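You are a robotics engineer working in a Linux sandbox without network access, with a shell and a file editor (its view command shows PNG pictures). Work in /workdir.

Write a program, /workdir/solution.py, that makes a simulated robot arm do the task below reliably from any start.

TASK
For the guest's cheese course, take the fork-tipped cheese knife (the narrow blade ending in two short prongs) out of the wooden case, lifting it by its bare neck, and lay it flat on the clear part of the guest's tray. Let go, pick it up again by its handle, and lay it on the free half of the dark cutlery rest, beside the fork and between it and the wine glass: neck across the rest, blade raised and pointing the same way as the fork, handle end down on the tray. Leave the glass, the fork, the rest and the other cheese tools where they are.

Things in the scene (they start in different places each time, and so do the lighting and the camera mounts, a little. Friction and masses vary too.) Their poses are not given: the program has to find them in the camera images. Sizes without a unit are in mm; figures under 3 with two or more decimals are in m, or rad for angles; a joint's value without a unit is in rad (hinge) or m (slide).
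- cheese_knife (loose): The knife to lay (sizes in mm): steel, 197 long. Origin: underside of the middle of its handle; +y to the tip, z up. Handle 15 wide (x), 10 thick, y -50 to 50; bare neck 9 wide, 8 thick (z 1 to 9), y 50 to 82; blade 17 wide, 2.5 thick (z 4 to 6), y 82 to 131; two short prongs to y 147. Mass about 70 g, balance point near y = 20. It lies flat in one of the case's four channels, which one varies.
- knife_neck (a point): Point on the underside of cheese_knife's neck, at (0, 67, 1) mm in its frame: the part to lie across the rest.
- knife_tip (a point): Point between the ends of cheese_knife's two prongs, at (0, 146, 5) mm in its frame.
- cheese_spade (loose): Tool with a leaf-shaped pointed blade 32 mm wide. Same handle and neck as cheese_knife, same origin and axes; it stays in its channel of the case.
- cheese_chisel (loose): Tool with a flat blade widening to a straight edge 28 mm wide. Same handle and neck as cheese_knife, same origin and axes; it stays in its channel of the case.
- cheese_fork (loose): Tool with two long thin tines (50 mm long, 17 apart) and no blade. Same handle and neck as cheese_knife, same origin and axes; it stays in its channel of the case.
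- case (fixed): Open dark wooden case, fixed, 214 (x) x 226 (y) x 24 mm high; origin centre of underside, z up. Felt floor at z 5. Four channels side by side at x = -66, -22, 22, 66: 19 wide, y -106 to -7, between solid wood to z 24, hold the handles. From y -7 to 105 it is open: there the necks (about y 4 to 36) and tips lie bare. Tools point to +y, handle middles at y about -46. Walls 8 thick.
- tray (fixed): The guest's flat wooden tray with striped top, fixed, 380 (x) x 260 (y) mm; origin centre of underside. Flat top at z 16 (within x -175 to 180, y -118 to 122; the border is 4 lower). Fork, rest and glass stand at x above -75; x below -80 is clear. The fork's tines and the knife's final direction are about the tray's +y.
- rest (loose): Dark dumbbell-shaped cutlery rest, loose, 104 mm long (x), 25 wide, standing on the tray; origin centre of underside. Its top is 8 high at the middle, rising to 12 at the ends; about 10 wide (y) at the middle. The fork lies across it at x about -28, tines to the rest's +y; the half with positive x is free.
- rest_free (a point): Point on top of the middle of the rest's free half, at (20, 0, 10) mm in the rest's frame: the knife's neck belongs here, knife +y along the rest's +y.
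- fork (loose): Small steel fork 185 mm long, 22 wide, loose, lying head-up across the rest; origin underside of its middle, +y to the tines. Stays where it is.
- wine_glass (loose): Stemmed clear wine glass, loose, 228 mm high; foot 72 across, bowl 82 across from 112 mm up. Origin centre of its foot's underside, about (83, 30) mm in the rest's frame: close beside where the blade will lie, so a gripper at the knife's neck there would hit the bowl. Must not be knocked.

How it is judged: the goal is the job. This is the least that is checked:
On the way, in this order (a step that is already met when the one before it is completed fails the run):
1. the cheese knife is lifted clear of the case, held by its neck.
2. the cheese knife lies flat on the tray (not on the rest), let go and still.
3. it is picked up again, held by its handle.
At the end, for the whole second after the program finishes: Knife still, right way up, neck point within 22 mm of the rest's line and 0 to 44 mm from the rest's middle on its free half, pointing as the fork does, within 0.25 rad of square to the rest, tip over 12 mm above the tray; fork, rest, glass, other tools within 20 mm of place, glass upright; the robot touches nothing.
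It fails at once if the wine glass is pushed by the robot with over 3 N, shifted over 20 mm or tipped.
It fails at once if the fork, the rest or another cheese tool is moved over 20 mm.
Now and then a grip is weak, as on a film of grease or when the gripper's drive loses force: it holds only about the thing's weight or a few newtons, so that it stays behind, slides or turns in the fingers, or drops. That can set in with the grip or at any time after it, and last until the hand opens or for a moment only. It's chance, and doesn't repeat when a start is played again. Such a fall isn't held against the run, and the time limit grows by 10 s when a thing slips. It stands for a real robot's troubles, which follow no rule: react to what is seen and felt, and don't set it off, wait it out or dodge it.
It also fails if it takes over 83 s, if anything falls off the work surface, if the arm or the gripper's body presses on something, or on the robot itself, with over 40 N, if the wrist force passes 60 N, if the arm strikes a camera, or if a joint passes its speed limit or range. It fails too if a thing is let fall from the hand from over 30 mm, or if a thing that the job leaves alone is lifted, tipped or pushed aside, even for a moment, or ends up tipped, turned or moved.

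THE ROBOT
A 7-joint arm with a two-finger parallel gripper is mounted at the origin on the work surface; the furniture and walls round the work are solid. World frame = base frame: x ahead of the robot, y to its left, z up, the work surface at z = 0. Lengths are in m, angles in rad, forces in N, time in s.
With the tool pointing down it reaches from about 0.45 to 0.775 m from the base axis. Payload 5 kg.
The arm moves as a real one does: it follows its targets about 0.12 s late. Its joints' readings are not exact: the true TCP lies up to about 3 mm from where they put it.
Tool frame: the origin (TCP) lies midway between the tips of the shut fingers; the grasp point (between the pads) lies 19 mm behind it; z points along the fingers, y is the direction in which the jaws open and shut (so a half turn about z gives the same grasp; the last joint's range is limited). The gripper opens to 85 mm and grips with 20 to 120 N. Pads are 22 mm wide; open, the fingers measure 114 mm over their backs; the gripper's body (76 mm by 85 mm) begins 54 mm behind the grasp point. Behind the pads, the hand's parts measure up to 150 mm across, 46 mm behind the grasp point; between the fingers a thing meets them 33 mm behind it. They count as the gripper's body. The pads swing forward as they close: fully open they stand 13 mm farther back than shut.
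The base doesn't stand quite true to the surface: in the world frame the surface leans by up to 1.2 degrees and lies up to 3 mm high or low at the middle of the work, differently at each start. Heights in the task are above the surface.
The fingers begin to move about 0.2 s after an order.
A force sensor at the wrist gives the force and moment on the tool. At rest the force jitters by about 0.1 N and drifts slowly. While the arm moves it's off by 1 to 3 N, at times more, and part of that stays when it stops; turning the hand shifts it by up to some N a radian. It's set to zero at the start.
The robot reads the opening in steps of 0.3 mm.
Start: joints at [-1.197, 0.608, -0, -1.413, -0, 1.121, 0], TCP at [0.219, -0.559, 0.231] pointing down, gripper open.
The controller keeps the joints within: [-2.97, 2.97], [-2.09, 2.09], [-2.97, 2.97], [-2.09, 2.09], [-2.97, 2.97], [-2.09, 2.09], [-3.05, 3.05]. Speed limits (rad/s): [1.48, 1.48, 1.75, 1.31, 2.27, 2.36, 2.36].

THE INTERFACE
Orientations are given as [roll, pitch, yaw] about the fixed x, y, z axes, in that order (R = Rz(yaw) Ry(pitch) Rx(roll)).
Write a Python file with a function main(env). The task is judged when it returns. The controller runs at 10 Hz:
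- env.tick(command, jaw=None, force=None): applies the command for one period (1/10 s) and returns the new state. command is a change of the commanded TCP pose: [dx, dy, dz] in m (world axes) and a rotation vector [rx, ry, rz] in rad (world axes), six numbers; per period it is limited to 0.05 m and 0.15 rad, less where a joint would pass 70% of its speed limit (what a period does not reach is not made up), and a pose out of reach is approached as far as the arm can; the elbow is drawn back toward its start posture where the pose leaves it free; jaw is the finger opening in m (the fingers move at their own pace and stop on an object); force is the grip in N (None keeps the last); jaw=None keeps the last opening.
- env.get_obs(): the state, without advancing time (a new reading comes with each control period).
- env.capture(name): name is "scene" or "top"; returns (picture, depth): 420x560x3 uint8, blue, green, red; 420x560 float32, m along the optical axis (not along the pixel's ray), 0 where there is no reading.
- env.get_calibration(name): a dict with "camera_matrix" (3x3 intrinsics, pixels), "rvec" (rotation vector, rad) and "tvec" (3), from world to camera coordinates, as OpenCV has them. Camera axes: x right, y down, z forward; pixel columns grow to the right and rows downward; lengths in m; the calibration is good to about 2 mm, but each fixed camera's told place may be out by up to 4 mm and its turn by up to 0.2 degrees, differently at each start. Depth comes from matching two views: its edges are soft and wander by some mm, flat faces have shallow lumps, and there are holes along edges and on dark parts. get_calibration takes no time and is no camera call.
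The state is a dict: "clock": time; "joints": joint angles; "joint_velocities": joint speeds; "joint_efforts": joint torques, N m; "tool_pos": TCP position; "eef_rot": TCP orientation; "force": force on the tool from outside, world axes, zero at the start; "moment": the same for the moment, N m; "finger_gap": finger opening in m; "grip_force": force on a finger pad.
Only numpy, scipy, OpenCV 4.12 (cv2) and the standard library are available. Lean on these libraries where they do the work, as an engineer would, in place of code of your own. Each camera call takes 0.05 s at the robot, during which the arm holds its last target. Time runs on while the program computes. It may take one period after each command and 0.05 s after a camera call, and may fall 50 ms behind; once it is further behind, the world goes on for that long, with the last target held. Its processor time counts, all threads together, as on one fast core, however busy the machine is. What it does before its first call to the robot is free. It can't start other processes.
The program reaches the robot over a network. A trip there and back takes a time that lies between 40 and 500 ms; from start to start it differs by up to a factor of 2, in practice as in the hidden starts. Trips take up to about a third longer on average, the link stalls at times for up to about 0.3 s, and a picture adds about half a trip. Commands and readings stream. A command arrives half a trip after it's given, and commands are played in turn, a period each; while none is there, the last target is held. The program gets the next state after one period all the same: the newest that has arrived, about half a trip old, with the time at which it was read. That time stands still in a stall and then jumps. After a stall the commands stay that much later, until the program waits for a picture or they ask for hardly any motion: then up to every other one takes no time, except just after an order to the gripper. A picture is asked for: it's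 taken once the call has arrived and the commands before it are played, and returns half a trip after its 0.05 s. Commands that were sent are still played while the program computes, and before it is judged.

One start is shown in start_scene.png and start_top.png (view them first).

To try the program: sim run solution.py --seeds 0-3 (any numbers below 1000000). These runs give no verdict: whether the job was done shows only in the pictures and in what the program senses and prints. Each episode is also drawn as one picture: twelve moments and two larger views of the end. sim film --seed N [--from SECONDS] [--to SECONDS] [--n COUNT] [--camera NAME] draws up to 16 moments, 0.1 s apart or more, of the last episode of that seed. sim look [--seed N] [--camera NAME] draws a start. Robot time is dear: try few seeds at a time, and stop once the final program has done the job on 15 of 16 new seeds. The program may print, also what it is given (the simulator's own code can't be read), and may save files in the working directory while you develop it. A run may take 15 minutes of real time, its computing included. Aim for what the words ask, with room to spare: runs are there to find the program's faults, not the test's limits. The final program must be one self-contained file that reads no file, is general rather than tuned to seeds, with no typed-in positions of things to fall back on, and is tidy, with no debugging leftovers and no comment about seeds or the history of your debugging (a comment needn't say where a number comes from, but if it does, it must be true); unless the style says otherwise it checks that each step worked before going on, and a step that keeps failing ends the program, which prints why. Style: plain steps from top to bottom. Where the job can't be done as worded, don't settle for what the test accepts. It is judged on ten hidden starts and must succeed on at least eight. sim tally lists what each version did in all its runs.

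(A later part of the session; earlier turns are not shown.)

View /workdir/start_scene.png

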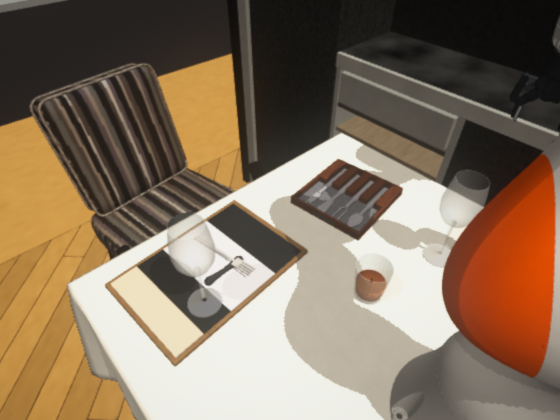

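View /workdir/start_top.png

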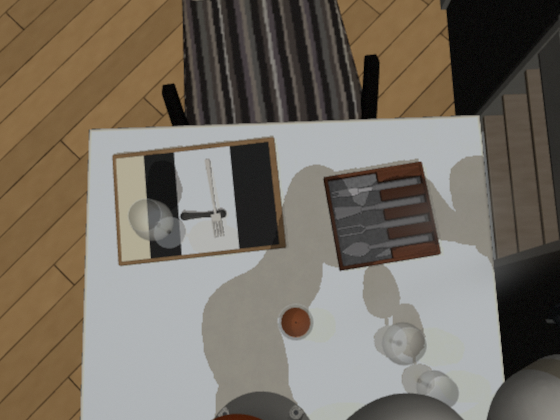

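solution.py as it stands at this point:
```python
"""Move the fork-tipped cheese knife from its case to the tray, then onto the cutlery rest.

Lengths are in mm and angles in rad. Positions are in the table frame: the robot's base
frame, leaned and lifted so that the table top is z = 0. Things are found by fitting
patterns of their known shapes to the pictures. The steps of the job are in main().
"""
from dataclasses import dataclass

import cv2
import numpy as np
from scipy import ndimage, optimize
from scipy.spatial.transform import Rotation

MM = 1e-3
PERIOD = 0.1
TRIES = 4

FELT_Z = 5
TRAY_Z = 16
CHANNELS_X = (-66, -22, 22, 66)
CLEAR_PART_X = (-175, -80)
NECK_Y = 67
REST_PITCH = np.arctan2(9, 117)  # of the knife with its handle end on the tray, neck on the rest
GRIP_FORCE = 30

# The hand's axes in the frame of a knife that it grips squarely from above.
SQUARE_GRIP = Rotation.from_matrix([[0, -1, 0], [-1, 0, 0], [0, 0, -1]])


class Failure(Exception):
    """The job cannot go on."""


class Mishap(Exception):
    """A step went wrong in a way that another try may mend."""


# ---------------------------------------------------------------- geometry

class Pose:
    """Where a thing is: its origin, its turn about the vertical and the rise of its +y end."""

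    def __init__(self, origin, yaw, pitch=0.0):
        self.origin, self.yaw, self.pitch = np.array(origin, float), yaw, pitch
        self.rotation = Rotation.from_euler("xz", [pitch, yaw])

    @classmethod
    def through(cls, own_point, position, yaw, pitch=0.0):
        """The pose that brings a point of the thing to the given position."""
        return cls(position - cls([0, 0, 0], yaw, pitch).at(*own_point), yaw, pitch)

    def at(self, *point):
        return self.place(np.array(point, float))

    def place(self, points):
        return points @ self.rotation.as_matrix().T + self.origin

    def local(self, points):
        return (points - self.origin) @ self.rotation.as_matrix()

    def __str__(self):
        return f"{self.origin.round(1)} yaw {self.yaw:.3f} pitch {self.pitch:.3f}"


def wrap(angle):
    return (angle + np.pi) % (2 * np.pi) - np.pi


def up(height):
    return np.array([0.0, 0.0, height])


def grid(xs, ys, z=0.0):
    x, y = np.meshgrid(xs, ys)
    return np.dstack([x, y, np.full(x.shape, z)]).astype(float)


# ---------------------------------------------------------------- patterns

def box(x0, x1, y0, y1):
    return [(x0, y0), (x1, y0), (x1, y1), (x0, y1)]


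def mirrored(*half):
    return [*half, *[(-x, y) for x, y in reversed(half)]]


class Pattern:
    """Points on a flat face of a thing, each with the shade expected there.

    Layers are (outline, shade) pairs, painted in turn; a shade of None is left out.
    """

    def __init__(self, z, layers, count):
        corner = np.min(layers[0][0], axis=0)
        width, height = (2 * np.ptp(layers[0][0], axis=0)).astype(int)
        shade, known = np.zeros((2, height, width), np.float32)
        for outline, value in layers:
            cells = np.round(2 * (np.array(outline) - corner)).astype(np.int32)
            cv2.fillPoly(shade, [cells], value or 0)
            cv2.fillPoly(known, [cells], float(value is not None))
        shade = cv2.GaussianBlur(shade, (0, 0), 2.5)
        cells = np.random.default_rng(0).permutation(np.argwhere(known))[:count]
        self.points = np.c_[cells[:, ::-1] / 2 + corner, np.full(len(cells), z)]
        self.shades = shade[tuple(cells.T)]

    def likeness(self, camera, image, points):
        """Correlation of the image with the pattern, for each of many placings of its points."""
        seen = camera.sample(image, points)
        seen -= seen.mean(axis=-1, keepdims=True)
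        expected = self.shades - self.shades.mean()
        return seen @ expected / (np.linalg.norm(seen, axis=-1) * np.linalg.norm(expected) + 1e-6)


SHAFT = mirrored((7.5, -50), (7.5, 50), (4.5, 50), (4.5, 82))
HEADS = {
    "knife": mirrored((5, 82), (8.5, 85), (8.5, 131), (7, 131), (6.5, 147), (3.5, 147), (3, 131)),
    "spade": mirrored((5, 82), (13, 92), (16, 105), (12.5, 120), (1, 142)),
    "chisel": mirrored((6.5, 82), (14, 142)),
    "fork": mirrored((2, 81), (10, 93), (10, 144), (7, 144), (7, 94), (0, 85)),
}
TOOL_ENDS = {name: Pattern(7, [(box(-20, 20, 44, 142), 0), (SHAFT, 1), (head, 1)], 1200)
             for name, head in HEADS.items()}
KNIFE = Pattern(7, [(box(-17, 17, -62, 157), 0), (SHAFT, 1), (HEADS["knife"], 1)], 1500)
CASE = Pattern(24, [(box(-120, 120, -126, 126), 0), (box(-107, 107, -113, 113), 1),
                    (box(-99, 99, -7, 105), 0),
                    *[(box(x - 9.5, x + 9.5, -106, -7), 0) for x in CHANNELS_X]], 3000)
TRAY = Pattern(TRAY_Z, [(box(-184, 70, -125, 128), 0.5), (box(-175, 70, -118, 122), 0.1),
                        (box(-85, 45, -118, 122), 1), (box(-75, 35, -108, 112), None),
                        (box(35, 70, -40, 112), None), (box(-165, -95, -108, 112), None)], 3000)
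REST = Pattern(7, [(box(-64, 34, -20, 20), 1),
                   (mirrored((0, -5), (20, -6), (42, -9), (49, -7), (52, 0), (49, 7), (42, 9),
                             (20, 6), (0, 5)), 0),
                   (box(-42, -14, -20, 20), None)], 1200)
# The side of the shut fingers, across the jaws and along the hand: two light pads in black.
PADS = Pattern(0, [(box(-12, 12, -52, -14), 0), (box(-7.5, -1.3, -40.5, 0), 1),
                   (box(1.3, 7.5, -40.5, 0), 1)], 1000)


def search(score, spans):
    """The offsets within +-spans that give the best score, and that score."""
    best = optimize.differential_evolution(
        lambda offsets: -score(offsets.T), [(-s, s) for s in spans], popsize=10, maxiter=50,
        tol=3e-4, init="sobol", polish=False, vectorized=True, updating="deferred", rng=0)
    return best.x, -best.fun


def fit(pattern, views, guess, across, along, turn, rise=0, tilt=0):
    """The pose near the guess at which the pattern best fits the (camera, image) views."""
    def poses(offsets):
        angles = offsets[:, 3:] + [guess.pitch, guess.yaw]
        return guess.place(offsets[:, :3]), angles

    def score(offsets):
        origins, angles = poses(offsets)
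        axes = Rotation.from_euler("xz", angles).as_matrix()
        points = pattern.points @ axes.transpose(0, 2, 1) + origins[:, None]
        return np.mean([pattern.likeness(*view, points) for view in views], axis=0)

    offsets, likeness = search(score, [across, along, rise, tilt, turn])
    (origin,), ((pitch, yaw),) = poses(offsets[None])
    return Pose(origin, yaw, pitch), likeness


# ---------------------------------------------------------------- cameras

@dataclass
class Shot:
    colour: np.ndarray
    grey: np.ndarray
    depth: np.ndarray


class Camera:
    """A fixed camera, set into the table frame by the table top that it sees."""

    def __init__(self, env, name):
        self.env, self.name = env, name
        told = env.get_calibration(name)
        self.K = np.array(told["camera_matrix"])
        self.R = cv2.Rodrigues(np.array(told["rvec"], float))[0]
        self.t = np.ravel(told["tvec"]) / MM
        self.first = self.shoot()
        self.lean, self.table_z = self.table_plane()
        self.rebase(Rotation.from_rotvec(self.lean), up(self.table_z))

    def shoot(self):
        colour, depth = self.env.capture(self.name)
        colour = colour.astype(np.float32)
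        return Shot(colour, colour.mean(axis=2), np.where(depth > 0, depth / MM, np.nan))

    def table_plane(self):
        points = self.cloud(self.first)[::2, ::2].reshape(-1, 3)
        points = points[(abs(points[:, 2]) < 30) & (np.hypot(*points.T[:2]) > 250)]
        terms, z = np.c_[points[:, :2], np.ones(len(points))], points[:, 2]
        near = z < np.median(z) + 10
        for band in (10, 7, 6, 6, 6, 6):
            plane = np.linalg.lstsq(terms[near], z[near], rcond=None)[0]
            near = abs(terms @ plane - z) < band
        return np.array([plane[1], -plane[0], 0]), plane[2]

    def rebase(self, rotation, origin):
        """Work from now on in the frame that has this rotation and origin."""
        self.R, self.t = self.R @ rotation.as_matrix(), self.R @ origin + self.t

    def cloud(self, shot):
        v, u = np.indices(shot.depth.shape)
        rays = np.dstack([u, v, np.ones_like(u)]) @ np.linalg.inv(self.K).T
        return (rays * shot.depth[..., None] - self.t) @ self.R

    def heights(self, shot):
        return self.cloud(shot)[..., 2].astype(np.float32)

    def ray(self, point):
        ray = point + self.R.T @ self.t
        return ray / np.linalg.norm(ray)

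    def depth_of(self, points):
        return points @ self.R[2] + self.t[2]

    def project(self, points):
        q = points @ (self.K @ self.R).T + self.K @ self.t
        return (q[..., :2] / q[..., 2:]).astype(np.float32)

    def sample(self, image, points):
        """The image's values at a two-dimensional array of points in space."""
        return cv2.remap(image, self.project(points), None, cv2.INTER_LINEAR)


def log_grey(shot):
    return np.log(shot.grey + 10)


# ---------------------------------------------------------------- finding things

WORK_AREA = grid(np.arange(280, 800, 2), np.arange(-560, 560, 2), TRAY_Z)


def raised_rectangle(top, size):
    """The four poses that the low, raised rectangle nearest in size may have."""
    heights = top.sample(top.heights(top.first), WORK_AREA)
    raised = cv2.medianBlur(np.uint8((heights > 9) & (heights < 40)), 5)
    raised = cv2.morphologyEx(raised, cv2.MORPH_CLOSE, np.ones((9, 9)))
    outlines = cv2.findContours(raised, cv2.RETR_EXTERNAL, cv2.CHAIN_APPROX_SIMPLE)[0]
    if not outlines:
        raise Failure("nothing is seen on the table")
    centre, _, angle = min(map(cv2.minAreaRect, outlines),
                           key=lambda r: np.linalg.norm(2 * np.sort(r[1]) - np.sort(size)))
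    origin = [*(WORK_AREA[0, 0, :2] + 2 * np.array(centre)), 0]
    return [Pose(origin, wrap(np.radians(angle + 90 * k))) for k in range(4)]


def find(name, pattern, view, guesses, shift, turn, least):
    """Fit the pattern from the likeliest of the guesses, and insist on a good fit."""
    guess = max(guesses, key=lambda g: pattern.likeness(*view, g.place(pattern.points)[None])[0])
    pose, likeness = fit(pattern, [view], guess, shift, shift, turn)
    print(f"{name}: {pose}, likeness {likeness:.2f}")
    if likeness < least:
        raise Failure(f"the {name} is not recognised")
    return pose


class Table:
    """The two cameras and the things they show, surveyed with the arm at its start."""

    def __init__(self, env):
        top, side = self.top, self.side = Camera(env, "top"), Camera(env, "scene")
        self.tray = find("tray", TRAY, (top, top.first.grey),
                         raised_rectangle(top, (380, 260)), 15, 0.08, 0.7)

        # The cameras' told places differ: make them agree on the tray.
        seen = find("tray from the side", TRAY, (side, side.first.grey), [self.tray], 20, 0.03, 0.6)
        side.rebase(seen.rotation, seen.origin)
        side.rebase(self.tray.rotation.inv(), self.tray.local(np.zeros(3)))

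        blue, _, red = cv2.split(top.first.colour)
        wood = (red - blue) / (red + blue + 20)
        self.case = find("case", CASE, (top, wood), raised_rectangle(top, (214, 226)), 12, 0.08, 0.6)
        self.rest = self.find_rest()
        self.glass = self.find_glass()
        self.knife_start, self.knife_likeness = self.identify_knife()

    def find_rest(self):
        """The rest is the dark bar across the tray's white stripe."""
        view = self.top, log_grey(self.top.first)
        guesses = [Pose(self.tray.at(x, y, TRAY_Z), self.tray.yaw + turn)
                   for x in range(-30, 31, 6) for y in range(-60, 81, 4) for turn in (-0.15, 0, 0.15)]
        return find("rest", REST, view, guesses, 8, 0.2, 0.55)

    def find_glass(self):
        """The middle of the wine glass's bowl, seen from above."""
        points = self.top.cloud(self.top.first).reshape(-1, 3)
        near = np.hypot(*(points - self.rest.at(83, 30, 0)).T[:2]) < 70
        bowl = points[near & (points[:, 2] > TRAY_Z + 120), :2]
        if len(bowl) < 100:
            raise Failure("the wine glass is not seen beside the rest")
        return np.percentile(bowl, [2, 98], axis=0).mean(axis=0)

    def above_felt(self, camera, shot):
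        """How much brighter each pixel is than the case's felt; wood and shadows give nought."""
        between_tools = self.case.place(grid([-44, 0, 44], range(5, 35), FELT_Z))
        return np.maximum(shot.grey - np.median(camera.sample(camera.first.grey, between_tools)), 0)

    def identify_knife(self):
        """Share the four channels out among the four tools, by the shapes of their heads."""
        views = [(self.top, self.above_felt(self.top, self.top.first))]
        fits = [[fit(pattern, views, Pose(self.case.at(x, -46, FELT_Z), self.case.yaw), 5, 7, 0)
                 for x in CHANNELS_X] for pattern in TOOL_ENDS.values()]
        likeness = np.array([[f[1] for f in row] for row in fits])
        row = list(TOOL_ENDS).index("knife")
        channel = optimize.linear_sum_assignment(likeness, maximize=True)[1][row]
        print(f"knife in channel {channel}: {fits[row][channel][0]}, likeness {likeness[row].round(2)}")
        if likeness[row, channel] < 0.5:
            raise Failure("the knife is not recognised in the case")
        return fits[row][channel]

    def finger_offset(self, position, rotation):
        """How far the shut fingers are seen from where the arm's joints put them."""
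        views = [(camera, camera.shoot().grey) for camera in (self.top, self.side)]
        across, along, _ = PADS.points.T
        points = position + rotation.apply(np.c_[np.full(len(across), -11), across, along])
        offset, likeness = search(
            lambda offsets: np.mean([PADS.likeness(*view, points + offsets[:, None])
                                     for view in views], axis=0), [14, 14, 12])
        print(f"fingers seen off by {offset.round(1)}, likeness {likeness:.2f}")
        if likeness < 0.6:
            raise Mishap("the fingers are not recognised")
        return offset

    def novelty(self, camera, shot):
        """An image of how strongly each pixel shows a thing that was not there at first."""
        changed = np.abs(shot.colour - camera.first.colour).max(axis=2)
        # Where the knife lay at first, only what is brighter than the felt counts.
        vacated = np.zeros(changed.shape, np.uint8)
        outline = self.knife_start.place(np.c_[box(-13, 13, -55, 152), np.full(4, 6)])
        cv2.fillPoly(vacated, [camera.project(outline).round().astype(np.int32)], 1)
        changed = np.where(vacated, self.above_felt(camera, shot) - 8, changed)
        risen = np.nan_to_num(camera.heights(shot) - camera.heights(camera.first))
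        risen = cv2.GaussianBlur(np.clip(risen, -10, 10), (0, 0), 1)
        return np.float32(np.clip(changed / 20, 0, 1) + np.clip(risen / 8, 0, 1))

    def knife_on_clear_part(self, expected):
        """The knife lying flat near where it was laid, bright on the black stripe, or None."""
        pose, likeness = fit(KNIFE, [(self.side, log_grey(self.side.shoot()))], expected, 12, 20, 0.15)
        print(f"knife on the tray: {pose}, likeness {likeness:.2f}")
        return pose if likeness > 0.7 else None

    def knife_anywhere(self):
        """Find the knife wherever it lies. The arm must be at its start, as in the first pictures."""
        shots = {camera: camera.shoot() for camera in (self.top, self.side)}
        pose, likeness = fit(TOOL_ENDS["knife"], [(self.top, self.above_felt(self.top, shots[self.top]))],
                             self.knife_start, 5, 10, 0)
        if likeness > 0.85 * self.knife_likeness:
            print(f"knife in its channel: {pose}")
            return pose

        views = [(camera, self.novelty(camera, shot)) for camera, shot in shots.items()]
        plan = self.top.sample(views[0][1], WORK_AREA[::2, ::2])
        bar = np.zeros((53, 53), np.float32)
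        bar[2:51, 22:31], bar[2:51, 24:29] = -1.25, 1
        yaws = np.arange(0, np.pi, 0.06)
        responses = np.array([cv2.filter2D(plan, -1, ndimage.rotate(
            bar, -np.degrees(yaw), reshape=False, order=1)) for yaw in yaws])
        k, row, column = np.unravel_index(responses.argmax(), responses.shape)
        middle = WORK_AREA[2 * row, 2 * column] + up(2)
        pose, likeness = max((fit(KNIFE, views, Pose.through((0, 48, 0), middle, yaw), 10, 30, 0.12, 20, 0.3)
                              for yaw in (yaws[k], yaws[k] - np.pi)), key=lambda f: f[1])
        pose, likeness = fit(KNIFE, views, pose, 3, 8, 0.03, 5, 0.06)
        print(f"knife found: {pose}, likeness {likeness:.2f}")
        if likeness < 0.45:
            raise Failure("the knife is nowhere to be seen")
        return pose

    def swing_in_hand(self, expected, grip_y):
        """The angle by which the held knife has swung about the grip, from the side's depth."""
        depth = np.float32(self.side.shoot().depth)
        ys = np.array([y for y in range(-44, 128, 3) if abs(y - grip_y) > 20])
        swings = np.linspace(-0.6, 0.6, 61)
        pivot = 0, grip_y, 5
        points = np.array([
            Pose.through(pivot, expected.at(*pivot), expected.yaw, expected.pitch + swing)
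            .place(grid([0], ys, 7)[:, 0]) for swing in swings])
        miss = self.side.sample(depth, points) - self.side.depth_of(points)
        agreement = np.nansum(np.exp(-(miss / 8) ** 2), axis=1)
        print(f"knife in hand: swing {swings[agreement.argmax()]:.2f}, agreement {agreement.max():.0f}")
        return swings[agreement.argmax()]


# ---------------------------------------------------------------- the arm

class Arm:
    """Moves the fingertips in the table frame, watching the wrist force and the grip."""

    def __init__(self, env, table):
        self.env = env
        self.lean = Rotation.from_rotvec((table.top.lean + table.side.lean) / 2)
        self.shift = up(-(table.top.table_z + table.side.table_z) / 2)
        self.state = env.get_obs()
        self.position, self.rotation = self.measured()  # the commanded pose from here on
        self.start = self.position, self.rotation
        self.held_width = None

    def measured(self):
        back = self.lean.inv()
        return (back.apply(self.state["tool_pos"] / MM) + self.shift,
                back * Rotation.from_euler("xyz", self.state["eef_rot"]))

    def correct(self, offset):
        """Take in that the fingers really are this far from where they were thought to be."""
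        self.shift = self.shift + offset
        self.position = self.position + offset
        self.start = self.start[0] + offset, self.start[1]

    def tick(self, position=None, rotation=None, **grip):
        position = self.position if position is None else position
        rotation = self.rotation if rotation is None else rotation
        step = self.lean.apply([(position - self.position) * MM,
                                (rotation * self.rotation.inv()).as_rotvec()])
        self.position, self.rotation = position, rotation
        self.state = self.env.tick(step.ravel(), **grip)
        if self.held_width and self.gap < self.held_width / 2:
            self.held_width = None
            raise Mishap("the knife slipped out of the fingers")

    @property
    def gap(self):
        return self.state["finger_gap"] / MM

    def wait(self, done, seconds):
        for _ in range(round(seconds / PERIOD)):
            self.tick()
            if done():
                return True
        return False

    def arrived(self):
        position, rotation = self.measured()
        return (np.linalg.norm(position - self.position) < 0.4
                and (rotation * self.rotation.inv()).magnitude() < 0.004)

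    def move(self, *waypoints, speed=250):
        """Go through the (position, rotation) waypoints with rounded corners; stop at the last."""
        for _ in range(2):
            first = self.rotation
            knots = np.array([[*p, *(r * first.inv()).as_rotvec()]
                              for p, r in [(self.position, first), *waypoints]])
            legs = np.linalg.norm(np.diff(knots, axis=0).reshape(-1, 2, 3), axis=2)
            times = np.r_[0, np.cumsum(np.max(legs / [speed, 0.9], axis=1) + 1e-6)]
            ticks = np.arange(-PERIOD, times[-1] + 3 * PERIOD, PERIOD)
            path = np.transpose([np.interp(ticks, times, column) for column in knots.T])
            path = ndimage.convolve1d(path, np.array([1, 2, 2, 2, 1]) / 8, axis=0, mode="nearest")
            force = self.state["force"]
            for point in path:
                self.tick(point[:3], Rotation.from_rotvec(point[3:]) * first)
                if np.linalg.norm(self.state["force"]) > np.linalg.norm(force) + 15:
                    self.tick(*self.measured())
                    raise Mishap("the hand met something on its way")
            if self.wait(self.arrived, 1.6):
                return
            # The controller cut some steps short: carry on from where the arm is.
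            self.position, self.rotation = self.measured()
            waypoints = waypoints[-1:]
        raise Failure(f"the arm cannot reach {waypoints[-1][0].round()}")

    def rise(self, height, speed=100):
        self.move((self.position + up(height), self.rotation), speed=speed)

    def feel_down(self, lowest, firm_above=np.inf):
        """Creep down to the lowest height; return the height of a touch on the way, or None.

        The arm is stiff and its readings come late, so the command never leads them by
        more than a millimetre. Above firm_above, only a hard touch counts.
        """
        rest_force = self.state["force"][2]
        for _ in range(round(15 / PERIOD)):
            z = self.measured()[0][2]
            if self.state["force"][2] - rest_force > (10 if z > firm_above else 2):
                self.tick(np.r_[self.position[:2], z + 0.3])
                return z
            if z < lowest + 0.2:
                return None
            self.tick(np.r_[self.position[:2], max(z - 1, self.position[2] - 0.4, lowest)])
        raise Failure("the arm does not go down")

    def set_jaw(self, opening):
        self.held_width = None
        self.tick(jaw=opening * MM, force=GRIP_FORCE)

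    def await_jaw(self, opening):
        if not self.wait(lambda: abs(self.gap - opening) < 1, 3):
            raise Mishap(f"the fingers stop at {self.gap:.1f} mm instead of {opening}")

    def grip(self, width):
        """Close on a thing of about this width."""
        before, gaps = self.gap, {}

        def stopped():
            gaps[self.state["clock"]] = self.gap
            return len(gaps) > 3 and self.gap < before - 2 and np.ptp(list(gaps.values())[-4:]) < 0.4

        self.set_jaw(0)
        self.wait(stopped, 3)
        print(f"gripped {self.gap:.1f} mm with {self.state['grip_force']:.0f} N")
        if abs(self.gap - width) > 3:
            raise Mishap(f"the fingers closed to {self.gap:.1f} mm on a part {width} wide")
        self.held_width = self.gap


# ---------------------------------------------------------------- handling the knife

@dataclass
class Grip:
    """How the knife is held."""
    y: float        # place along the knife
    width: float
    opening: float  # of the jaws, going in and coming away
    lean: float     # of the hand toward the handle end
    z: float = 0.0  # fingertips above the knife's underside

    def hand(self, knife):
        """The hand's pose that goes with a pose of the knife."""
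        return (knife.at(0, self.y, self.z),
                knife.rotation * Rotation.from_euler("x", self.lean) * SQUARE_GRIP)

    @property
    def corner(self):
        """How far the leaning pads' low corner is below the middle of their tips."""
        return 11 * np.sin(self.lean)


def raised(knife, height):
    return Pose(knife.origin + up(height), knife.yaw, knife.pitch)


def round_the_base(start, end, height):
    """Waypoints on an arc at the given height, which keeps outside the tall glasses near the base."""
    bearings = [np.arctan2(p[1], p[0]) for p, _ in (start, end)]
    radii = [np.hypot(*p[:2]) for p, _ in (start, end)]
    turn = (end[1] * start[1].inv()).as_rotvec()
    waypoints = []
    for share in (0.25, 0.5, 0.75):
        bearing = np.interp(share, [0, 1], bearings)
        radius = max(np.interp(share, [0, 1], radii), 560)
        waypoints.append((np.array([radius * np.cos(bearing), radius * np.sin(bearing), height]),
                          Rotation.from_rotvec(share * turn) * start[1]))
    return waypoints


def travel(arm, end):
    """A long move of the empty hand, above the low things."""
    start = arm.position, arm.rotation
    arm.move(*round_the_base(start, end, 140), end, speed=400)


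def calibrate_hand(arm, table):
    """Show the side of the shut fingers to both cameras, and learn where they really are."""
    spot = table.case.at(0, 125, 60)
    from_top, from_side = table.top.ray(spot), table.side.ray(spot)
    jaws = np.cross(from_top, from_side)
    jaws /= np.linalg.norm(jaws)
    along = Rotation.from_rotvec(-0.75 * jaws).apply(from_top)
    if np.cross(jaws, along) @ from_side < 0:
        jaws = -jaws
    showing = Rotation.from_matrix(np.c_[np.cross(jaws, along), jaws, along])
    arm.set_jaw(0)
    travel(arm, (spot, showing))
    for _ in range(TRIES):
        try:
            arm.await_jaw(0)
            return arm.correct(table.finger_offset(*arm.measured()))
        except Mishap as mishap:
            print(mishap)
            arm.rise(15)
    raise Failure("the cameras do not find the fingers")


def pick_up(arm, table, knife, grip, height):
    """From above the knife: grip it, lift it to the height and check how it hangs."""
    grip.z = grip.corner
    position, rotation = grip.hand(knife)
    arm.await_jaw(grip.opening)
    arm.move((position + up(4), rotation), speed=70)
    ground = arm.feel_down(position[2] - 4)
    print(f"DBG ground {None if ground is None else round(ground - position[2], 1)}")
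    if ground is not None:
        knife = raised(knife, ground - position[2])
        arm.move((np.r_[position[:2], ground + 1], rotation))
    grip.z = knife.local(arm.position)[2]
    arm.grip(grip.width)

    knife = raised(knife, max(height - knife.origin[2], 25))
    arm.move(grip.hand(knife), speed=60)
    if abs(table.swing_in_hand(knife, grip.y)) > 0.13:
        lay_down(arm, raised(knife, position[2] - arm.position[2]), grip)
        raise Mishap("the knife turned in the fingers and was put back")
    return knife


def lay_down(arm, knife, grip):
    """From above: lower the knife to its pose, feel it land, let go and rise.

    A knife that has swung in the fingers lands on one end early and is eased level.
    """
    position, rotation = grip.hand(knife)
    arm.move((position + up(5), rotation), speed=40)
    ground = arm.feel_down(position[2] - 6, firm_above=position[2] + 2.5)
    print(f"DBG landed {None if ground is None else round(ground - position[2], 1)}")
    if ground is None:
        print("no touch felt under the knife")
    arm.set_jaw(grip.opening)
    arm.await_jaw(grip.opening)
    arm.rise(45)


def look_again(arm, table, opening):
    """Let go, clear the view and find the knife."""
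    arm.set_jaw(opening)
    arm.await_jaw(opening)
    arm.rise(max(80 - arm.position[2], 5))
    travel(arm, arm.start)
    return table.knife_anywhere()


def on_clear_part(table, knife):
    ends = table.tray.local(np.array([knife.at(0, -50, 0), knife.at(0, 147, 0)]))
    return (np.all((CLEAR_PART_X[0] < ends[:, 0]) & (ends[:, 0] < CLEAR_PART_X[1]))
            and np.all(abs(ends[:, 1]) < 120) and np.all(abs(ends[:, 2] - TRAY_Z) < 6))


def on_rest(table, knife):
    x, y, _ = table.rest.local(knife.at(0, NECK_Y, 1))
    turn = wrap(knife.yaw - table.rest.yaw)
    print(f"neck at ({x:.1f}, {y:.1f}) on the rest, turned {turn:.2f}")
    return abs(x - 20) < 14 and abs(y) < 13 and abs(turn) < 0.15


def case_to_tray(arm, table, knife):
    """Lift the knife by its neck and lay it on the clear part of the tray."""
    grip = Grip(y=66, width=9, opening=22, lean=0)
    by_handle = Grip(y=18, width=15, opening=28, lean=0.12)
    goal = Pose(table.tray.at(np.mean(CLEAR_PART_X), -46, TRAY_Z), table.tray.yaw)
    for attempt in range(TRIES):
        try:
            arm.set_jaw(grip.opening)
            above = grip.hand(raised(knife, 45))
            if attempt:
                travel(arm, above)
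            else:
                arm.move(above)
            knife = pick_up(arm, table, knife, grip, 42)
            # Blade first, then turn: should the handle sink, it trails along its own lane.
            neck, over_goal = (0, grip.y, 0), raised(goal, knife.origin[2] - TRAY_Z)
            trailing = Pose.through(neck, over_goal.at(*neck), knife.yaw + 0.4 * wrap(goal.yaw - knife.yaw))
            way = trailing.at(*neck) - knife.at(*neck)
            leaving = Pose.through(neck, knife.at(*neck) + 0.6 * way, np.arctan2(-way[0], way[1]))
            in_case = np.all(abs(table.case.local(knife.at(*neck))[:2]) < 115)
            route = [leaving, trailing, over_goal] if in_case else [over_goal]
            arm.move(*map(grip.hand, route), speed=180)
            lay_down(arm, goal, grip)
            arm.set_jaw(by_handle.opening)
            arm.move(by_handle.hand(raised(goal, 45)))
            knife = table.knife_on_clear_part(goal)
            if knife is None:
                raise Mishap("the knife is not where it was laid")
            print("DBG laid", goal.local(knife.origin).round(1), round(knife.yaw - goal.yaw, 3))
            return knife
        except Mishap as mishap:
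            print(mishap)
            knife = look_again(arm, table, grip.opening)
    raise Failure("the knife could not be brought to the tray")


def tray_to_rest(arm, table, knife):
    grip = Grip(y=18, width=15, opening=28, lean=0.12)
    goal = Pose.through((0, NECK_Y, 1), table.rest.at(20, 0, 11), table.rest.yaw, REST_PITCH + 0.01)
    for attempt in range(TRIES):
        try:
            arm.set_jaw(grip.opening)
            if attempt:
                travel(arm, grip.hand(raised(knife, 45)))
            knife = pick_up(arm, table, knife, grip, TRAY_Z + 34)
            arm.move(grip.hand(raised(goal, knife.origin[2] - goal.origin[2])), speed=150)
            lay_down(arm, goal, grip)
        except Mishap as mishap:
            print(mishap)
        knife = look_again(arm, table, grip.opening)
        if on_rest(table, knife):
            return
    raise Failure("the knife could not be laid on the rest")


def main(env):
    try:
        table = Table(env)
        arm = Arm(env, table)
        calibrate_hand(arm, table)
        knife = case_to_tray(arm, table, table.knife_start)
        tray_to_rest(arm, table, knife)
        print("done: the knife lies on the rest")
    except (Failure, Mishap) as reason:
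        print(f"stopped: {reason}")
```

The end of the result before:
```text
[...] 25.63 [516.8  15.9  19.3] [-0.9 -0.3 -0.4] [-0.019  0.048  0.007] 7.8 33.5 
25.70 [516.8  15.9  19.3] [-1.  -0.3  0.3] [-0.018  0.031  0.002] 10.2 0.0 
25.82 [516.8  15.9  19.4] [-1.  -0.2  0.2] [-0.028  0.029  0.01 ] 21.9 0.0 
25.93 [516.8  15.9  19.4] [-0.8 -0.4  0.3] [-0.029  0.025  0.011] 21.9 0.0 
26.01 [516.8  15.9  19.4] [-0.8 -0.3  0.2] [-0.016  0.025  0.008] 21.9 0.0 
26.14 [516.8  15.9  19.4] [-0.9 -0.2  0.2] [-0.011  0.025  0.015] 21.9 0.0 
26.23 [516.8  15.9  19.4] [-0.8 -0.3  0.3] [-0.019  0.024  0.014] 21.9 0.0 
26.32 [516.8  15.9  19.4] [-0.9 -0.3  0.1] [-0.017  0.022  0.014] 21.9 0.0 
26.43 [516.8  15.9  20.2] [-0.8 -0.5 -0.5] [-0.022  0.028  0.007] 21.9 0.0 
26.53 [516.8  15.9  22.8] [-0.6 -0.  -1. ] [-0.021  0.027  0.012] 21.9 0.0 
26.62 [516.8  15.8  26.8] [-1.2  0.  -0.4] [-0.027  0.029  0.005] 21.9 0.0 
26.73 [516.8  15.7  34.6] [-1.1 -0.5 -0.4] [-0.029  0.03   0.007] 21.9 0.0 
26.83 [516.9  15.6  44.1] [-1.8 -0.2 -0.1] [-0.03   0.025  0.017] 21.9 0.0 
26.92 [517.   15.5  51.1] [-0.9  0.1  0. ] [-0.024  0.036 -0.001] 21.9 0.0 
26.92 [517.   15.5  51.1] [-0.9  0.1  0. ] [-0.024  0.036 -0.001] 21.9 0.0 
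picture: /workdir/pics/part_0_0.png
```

```bash
cd /workdir; python3 - <<'E'
s=open('solution.py').read()
def rep(a,b):
    global s
    assert a in s,a
    s=s.replace(a,b)
rep('''(box(-12, 12, -52, -14), 0), (box(-7.5, -1.3, -40.5, 0), 1),
                   (box(1.3, 7.5, -40.5, 0), 1)], 1000)''','''(box(-12, 12, -49, -11), 0), (box(-7.5, -1.3, -37.7, 0), 1),
                   (box(1.3, 7.5, -37.7, 0), 1)], 1000)''')
rep('np.full(len(across), -11)','np.full(len(across), -9)')
rep('from dataclasses import dataclass','from dataclasses import dataclass, replace')
rep('''GRIP_FORCE = 30
''','''GRIP_FORCE = 30
FINGER_THICKNESS = 14.5
PAD_HALF_WIDTH = 11
BOWL_RADIUS = 41
HAND_RADIUS = 57
''')
rep('''    """Where a thing is: its origin, its turn about the vertical and the rise of its +y end."""

    def __init__(self, origin, yaw, pitch=0.0):
        self.origin, self.yaw, self.pitch = np.array(origin, float), yaw, pitch
''','''    """Where a thing is: its origin, its turn about the vertical and the rise of its +y end.

    A rough pose is one whose height was only seen, not known from what the thing lies on.
    """

    def __init__(self, origin, yaw, pitch=0.0):
        self.origin, self.yaw, self.pitch = np.array(origin, float), yaw, pitch
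        self.rough = False
''')
rep('''            raise Failure("the knife is nowhere to be seen")
''','''            raise Failure("the knife is nowhere to be seen")
        pose.rough = True
''')
rep('''    def swing_in_hand(''','''    def highest(self, points):
        """The height of the tallest thing that stood under these points at first."""
        heights = np.nan_to_num(self.top.sample(self.top.heights(self.top.first), points))
        return ndimage.uniform_filter(heights, 5).max()

    def swing_in_hand(''')
rep('''    def move(self, *waypoints, speed=250):
        """Go through the (position, rotation) waypoints with rounded corners; stop at the last."""''','''    def move(self, *waypoints, speed=250, settle=True):
        """Go through the (position, rotation) waypoints with rounded corners; stop at the last."""''')
rep("if self.wait(self.arrived, 1.6):","if not settle or self.wait(self.arrived, 1.6):")
rep('''    def rise(self, height, speed=100):
        self.move((self.position + up(height), self.rotation), speed=speed)''','''    def rise(self, height, settle=False):
        self.move((self.position + up(height), self.rotation), speed=150, settle=settle)''')
rep("[speed, 0.9]","[speed, 1.0]")
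rep("arm.rise(15)","arm.rise(15, settle=True)")
rep('''        self.held_width = self.gap
''','''        if self.state["grip_force"] < GRIP_FORCE / 3:
            raise Mishap("the grip is weak")
        self.held_width = self.gap
''')
s=s[:s.index('# ---------------------------------------------------------------- handling')]+'''# ---------------------------------------------------------------- handling the knife

@dataclass(frozen=True)
class Grip:
    """How the knife is held."""
    y: float        # place along the knife
    width: float    # of the knife there
    opening: float  # of the jaws, going in and coming away
    lean: float     # of the hand toward the handle end
    z: float = 0.0  # of the fingertips above the knife's underside

    def hand(self, knife):
        """The hand's pose that goes with a pose of the knife."""
        return (knife.at(0, self.y, self.z),
                knife.rotation * Rotation.from_euler("x", self.lean) * SQUARE_GRIP)

    def footprints(self, knife):
        """The patches on which the two open fingers come down."""
        xs = self.opening / 2 + np.linspace(0, FINGER_THICKNESS, 8)
        ys = self.y + np.linspace(-PAD_HALF_WIDTH, PAD_HALF_WIDTH, 12)
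        return [knife.place(grid(side * xs, ys)) for side in (-1, 1)]


# A narrow opening fits between the neck and the case's wall.
BY_NECK = Grip(y=66, width=9, opening=22, lean=0)
# At the balance point, leaning away from the wine glass; z makes the pads' low corner level
# with the knife's underside.
BY_HANDLE = Grip(y=18, width=15, opening=28, lean=0.12, z=PAD_HALF_WIDTH * np.sin(0.12))


def raised(knife, height):
    return Pose(knife.origin + up(height), knife.yaw, knife.pitch)


def clears_glass(table, hand):
    position, rotation = hand
    axis = position - np.outer([120, 170, 220], rotation.apply([0, 0, 1]))
    return np.linalg.norm(axis[:, :2] - table.glass, axis=1).min() > BOWL_RADIUS + HAND_RADIUS + 5


def in_the_way(table, knife, grip):
    """How far things beside the knife stand above the place where the fingertips should go."""
    if not knife.rough:
        return 0
    return max(0, max(map(table.highest, grip.footprints(knife))) - knife.at(0, grip.y, 0)[2])


def handle_grip(table, knife, goal):
    """The grip on the handle that has most room, at the balance point unless there is a reason."""
    grips = [replace(BY_HANDLE, y=y) for y in range(BY_HANDLE.y, -36, -10)]
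    grips = [g for g in grips if all(clears_glass(table, g.hand(pose)) for pose in (knife, goal))]
    if not grips:
        raise Failure("the handle cannot be held without touching the wine glass")
    return min(grips, key=lambda g: in_the_way(table, knife, g) + 0.1 * (BY_HANDLE.y - g.y))


def travel(arm, end):
    """Move the empty hand; a long way is an arc over the low things and round the tall ones."""
    waypoints = []
    ends = np.array([arm.position, end[0]])
    if np.linalg.norm(ends[1] - ends[0]) > 250:
        turn = (end[1] * arm.rotation.inv()).as_rotvec()
        polar = np.c_[np.arctan2(ends[:, 1], ends[:, 0]), np.hypot(*ends.T[:2]), ends[:, 2]]
        for share in (0.25, 0.5, 0.75):
            bearing, radius, z = np.maximum([1 - share, share] @ polar, [-np.pi, 560, 140])
            waypoints.append((np.array([radius * np.cos(bearing), radius * np.sin(bearing), z]),
                              Rotation.from_rotvec(share * turn) * arm.rotation))
    arm.move(*waypoints, end, speed=400 if waypoints else 250)


def calibrate_hand(arm, table):
    """Show the side of the shut fingers to both cameras, and learn where they really are."""
    spot = table.case.at(0, 125, 60)
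    from_top, from_side = table.top.ray(spot), table.side.ray(spot)
    jaws = np.cross(from_top, from_side)
    jaws /= np.linalg.norm(jaws)
    along = Rotation.from_rotvec(-0.75 * jaws).apply(from_top)
    if np.cross(jaws, along) @ from_side < 0:
        jaws = -jaws
    arm.set_jaw(0)
    travel(arm, (spot, Rotation.from_matrix(np.c_[np.cross(jaws, along), jaws, along])))
    for _ in range(TRIES):
        try:
            arm.await_jaw(0)
            return arm.correct(table.finger_offset(*arm.measured()))
        except Mishap as mishap:
            print(mishap)
            arm.rise(15, settle=True)
    raise Failure("the cameras do not find the fingers")


def pick_up(arm, table, knife, grip, height):
    """Grip the knife, lift it to the height and check how it hangs. Returns its pose and the grip."""
    above = grip.hand(raised(knife, 45))
    if not clears_glass(table, above):
        raise Failure("the knife lies too near the wine glass")
    arm.set_jaw(grip.opening)
    if np.linalg.norm(above[0] - arm.position) > 12:
        travel(arm, above)
    arm.await_jaw(grip.opening)

    # Feel for what the knife lies on, and grip just above that.
    position, rotation = grip.hand(knife)
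    doubt = 6 if knife.rough else 3.5
    obstacle = in_the_way(table, knife, grip)
    arm.move((position + up(obstacle + doubt), rotation), speed=70)
    touch = arm.feel_down(position[2] - doubt)
    print(f"DBG ground {None if touch is None else round(touch - position[2], 1)} obstacle {obstacle:.1f} y {grip.y}")
    if touch is not None:
        arm.move((np.r_[position[:2], touch + 1], rotation), settle=False)
        if obstacle < 3:
            knife = raised(knife, touch - position[2])
    grip = replace(grip, z=knife.local(arm.position)[2])
    arm.grip(grip.width)

    lifted = raised(knife, max(height - knife.origin[2], 25))
    arm.move(grip.hand(lifted), speed=60)
    if abs(table.swing_in_hand(lifted, grip.y)) > 0.13:
        lay_down(arm, knife, grip)
        raise Mishap("the knife turned in the fingers and was put back")
    return lifted, grip


def lay_down(arm, knife, grip):
    """From above: lower the knife to its pose, feel it land, let go and rise.

    A knife that has swung in the fingers lands early on one end and is eased level.
    """
    position, rotation = grip.hand(knife)
    arm.move((position + up(4), rotation), speed=40)
    touch = arm.feel_down(position[2] - 7, firm_above=position[2] + 2.5)
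    print(f"DBG landed {None if touch is None else round(touch - position[2], 1)}")
    if touch is None:
        raise Mishap("nothing was felt under the knife")
    arm.set_jaw(grip.opening)
    arm.await_jaw(grip.opening)
    arm.rise(45)


def look_again(arm, table):
    """Put down whatever is still held, clear the cameras' view and find the knife."""
    if arm.held_width:
        arm.held_width = None
        arm.feel_down(arm.position[2] - 20)
    if 3 < arm.gap < BY_NECK.opening - 2:
        arm.set_jaw(BY_NECK.opening)
        arm.await_jaw(BY_NECK.opening)
    if arm.position[2] < 60:
        arm.rise(60 - arm.position[2])
    travel(arm, arm.start)
    return table.knife_anywhere()


def on_clear_part(table, knife):
    x, y, z = table.tray.local(np.array([knife.at(0, -50, 0), knife.at(0, 147, 0)])).T
    return all((CLEAR_PART_X[0] < x) & (x < CLEAR_PART_X[1]) & (abs(y) < 120) & (abs(z - TRAY_Z) < 6))


def on_rest(table, knife):
    x, y, _ = table.rest.local(knife.at(0, NECK_Y, 1))
    turn = wrap(knife.yaw - table.rest.yaw)
    print(f"neck at ({x:.1f}, {y:.1f}) on the rest, turned {turn:.2f}")
    return abs(x - 20) < 14 and abs(y) < 13 and abs(turn) < 0.15


def way_to_tray(table, knife, goal):
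    """Poses that lead the lifted knife blade first, so that a sinking handle would only trail."""
    neck = 0, NECK_Y, 0
    over_goal = raised(goal, knife.at(*neck)[2] - TRAY_Z)
    if np.any(abs(table.case.local(knife.at(*neck))[:2]) > 115):
        return [over_goal]
    way = over_goal.at(*neck) - knife.at(*neck)
    heading = np.arctan2(-way[0], way[1])
    return [Pose.through(neck, knife.at(*neck) + 0.6 * way, heading),
            Pose.through(neck, over_goal.at(*neck), heading + 0.4 * wrap(goal.yaw - heading)),
            over_goal]


# ---------------------------------------------------------------- the job

def case_to_tray(arm, table):
    """Lift the knife by its neck and lay it on the clear part of the tray. Returns its pose."""
    knife = table.knife_start
    goal = Pose(table.tray.at(np.mean(CLEAR_PART_X), -46, TRAY_Z), table.tray.yaw)
    for _ in range(TRIES):
        try:
            knife, grip = pick_up(arm, table, knife, BY_NECK, 42)
            arm.move(*map(grip.hand, way_to_tray(table, knife, goal)), speed=180)
            lay_down(arm, goal, grip)
            arm.set_jaw(BY_HANDLE.opening)
            arm.move(BY_HANDLE.hand(raised(goal, 45)))
            knife = table.knife_near(goal)
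            print("DBG laid", goal.local(knife.origin).round(1), round(knife.yaw - goal.yaw, 3))
        except Mishap as mishap:
            print(mishap)
            knife = look_again(arm, table)
        if on_clear_part(table, knife):
            return knife
    raise Failure("the knife could not be brought to the tray")


def tray_to_rest(arm, table, knife):
    """Pick the knife up by its handle and lay it across the free half of the rest."""
    goal = Pose.through((0, NECK_Y, 1), table.rest.at(20, 0, 11), table.rest.yaw, REST_PITCH + 0.01)
    for _ in range(TRIES):
        try:
            knife, grip = pick_up(arm, table, knife, handle_grip(table, knife, goal), TRAY_Z + 34)
            arm.move(grip.hand(raised(goal, knife.origin[2] - goal.origin[2])), speed=150)
            lay_down(arm, goal, grip)
        except Mishap as mishap:
            print(mishap)
        knife = look_again(arm, table)
        if on_rest(table, knife):
            return
    raise Failure("the knife could not be laid on the rest")


def main(env):
    try:
        table = Table(env)
        arm = Arm(env, table)
        calibrate_hand(arm, table)
        knife = case_to_tray(arm, table)
        tray_to_rest(arm, table, knife)
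        print("done: the knife lies on the rest")
    except (Failure, Mishap) as reason:
        print(f"stopped: {reason}")
'''
rep('''    def knife_on_clear_part(self, expected):
        """The knife lying flat near where it was laid, bright on the black stripe, or None."""''','''    def knife_near(self, expected):
        """The knife lying flat near where it was laid, bright on the tray's black stripe."""''')
rep('''        return pose if likeness > 0.7 else None''','''        if likeness < 0.7:
            raise Mishap("the knife is not where it was laid")
        return pose''')
open('solution.py','w').write(s)
E
cat > go.sh <<'E'
cat solution.py rec.txt $2 > dev.py; sim run dev.py --seeds $1 | grep -v "tray: \[.* 0\. \]\|from the side\|case: \|rest: \|printed:"
E
bash go.sh 2-7
```

```text
seed 2: ran (46.61 s, 1.97 s of it while the program computed)
  peaks (forces smoothed over 0.04 s; joint_speed as a share of its limit): {'wrist_N': 18.19, 'joint_speed': 0.55}
      1.6 knife in channel 1: [ 468.1 -350.8    5. ] yaw -0.202 pitch 0.000, likeness [0.57 0.94 0.76 0.84]
      4.7 fingers seen off by [ 3.5 -1.1 -3.9], likeness 0.94
     10.3 DBG ground -0.5 obstacle 0.0 y 66
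     11.7 gripped 7.8 mm with 34 N
     13.5 knife in hand: swing -0.02, agreement 16
     21.6 DBG landed -1.7
     24.6 knife on the tray: [612.4  25.4  16. ] yaw 1.664 pitch 0.000, likeness 0.93
     24.6 DBG laid [1.7 1.6 0. ] 0.008
     29.2 DBG ground -2.6 obstacle 0.0 y 18
     30.6 gripped 13.8 mm with 32 N
     32.4 knife in hand: swing 0.02, agreement 27
     39.0 DBG landed -2.9
     45.2 knife found: [593.1 145.6  19.8] yaw 1.472 pitch 0.051, likeness 0.84
     45.2 neck at (19.6, -0.0) on the rest, turned -0.01
     45.2 done: the knife lies on the rest
    tag 54710
seed 3: ran (48.06 s, 2.02 s of it while the program computed)
  peaks (forces smoothed over 0.04 s; joint_speed as a share of its limit): {'wrist_N': 19.37, 'joint_speed': 0.51}
      1.9 knife in channel 2: [ 509.3 -362.2    5. ] yaw 0.042 pitch 0.000, likeness [0.71 0.48 0.91 0.81]
      5.3 fingers seen off by [ 0.6 -5.1  0.5], likeness 0.93
     11.4 DBG ground -1.2 obstacle 0.0 y 66
     12.9 gripped 7.8 mm with 34 N
     14.9 knife in hand: swing 0.02, agreement 13
     22.5 DBG landed -0.5
     25.8 knife on the tray: [566.   -0.8  16. ] yaw 1.601 pitch 0.000, likeness 0.91
     25.8 DBG laid [1.6 0.  0. ] 0.012
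     30.5 DBG ground -1.5 obstacle 0.0 y 18
     32.0 gripped 13.8 mm with 32 N
     33.8 knife in hand: swing 0.00, agreement 25
     40.2 DBG landed -1.3
     46.6 knife found: [550.8 130.   19.6] yaw 1.549 pitch 0.036, likeness 0.83
     46.6 neck at (19.6, 0.0) on the rest, turned 0.01
     46.6 done: the knife lies on the rest
    tag 61836
seed 4: ran (62.75 s, 2.02 s of it while the program computed)
  peaks (forces smoothed over 0.04 s; joint_speed as a share of its limit): {'wrist_N': 19.42, 'joint_speed': 0.54}
      1.9 knife in channel 1: [ 501.  -337.1    5. ] yaw -0.214 pitch 0.000, likeness [0.73 0.89 0.82 0.48]
      5.8 fingers seen off by [-4.5 -0.9 -0.6], likeness 0.95
     11.9 DBG ground -0.3 obstacle 0.0 y 66
     13.6 gripped 8.6 mm with 8 N
     13.6 the grip is weak
     18.3 knife in its channel: [ 499.9 -336.9    5. ] yaw -0.214 pitch 0.000
     24.6 DBG ground -0.3 obstacle 0.0 y 66
     26.1 gripped 7.8 mm with 33 N
     28.1 knife in hand: swing -0.08, agreement 12
     36.2 DBG landed -0.8
     39.8 knife on the tray: [580.3  -6.7  16. ] yaw 1.565 pitch 0.000, likeness 0.90
     39.8 DBG laid [0.2 1.1 0. ] 0.001
     44.6 DBG ground -1.4 obstacle 0.0 y 18
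     46.0 gripped 13.8 mm with 32 N
     48.1 knife in hand: swing -0.02, agreement 28
     54.9 DBG landed -1.8
     61.3 knife found: [564.  119.2  16.4] yaw 1.416 pitch 0.062, likeness 0.82
     61.3 neck at (19.2, 1.7) on the rest, turned -0.00
     61.3 done: the knife lies on the rest
    tag 63285
seed 5: ran (45.4 s, 2.09 s of it while the program computed)
  peaks (forces smoothed over 0.04 s; joint_speed as a share of its limit): {'wrist_N': 16.21, 'joint_speed': 0.55}
      1.9 knife in channel 3: [ 586.9 -332.2    5. ] yaw -0.109 pitch 0.000, likeness [0.81 0.7  0.51 0.9 ]
      5.5 fingers seen off by [-2.  -1.7  0.4], likeness 0.95
     11.0 DBG ground 0.1 obstacle 0.0 y 66
     12.4 gripped 7.8 mm with 34 N
     14.2 knife in hand: swing -0.02, agreement 23
     20.9 DBG landed 0.0
     24.0 knife on the tray: [603.6  -8.1  16. ] yaw 1.636 pitch 0.000, likeness 0.85
     24.0 DBG laid [-1.1  3.   0. ] -0.005
     28.2 DBG ground -0.8 obstacle 0.0 y 18
     29.6 gripped 13.8 mm with 32 N
     31.5 knife in hand: swing -0.02, agreement 28
     37.6 DBG landed -1.0
     44.0 knife found: [583.3 107.5  13.9] yaw 1.455 pitch 0.093, likeness 0.83
     44.0 neck at (19.6, 0.4) on the rest, turned -0.01
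     44.0 done: the knife lies on the rest
    tag 63125
seed 6: ran (47.53 s, 2.07 s of it while the program computed)
  peaks (forces smoothed over 0.04 s; joint_speed as a share of its limit): {'wrist_N': 17.33, 'joint_speed': 0.51}
      1.8 knife in channel 1: [ 489.6 -356.3    5. ] yaw -0.060 pitch 0.000, likeness [0.51 0.9  0.81 0.74]
      4.9 fingers seen off by [ 1.  -2.9  0.6], likeness 0.92
     10.7 DBG ground -1.4 obstacle 0.0 y 66
     12.1 gripped 7.8 mm with 34 N
     14.0 knife in hand: swing 0.00, agreement 14
     22.9 DBG landed -1.4
     26.4 knife on the tray: [557.1   6.7  16. ] yaw 1.585 pitch 0.000, likeness 0.92
     26.4 DBG laid [0.4 1.7 0. ] 0.005
     30.8 DBG ground -2.4 obstacle 0.0 y 18
     32.3 gripped 13.8 mm with 32 N
     34.1 knife in hand: swing 0.02, agreement 27
     40.2 DBG landed -2.4
     46.1 knife found: [541.3 125.2  16.3] yaw 1.488 pitch 0.064, likeness 0.75
     46.1 neck at (19.0, 1.5) on the rest, turned 0.00
     46.1 done: the knife lies on the rest
    tag 90272
seed 7: ran (60.48 s, 1.9 s of it while the program computed)
  peaks (forces smoothed over 0.04 s; joint_speed as a share of its limit): {'wrist_N': 19.67, 'joint_speed': 0.53}
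      1.7 knife in channel 0: [ 447.6 -307.8    5. ] yaw -0.133 pitch 0.000, likeness [0.89 0.5  0.7  0.81]
      5.1 fingers seen off by [ 1.5 -0.6  0.3], likeness 0.94
     11.0 DBG ground -1.0 obstacle 0.0 y 66
     13.0 gripped 8.6 mm with 10 N
     13.0 the grip is weak
     17.7 knife in its channel: [ 447.2 -307.9    5. ] yaw -0.133 pitch 0.000
     23.8 DBG ground -1.0 obstacle 0.0 y 66
     25.2 gripped 7.8 mm with 33 N
     27.1 knife in hand: swing -0.02, agreement 14
     34.9 DBG landed -1.7
     38.0 knife on the tray: [582.4  -9.6  16. ] yaw 1.577 pitch 0.000, likeness 0.91
     38.0 DBG laid [0.5 1.7 0. ] 0.002
     42.9 DBG ground -2.6 obstacle 0.0 y 18
     44.4 gripped 13.8 mm with 32 N
     46.4 knife in hand: swing 0.02, agreement 28
     53.1 DBG landed -2.9
     59.0 knife found: [564.2 118.7  18.6] yaw 1.492 pitch 0.052, likeness 0.83
     59.0 neck at (18.4, 2.8) on the rest, turned -0.00
     59.0 done: the knife lies on the rest
    tag 84644
seed 2 drawn, picture: /workdir/pics/film_21_2.png
seed 3 drawn, picture: /workdir/pics/film_21_3.png
seed 4 drawn, picture: /workdir/pics/film_21_4.png
seed 5 drawn, picture: /workdir/pics/film_21_5.png
seed 6 drawn, picture: /workdir/pics/film_21_6.png
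seed 7 drawn, picture: /workdir/pics/film_21_7.png
6 run
```

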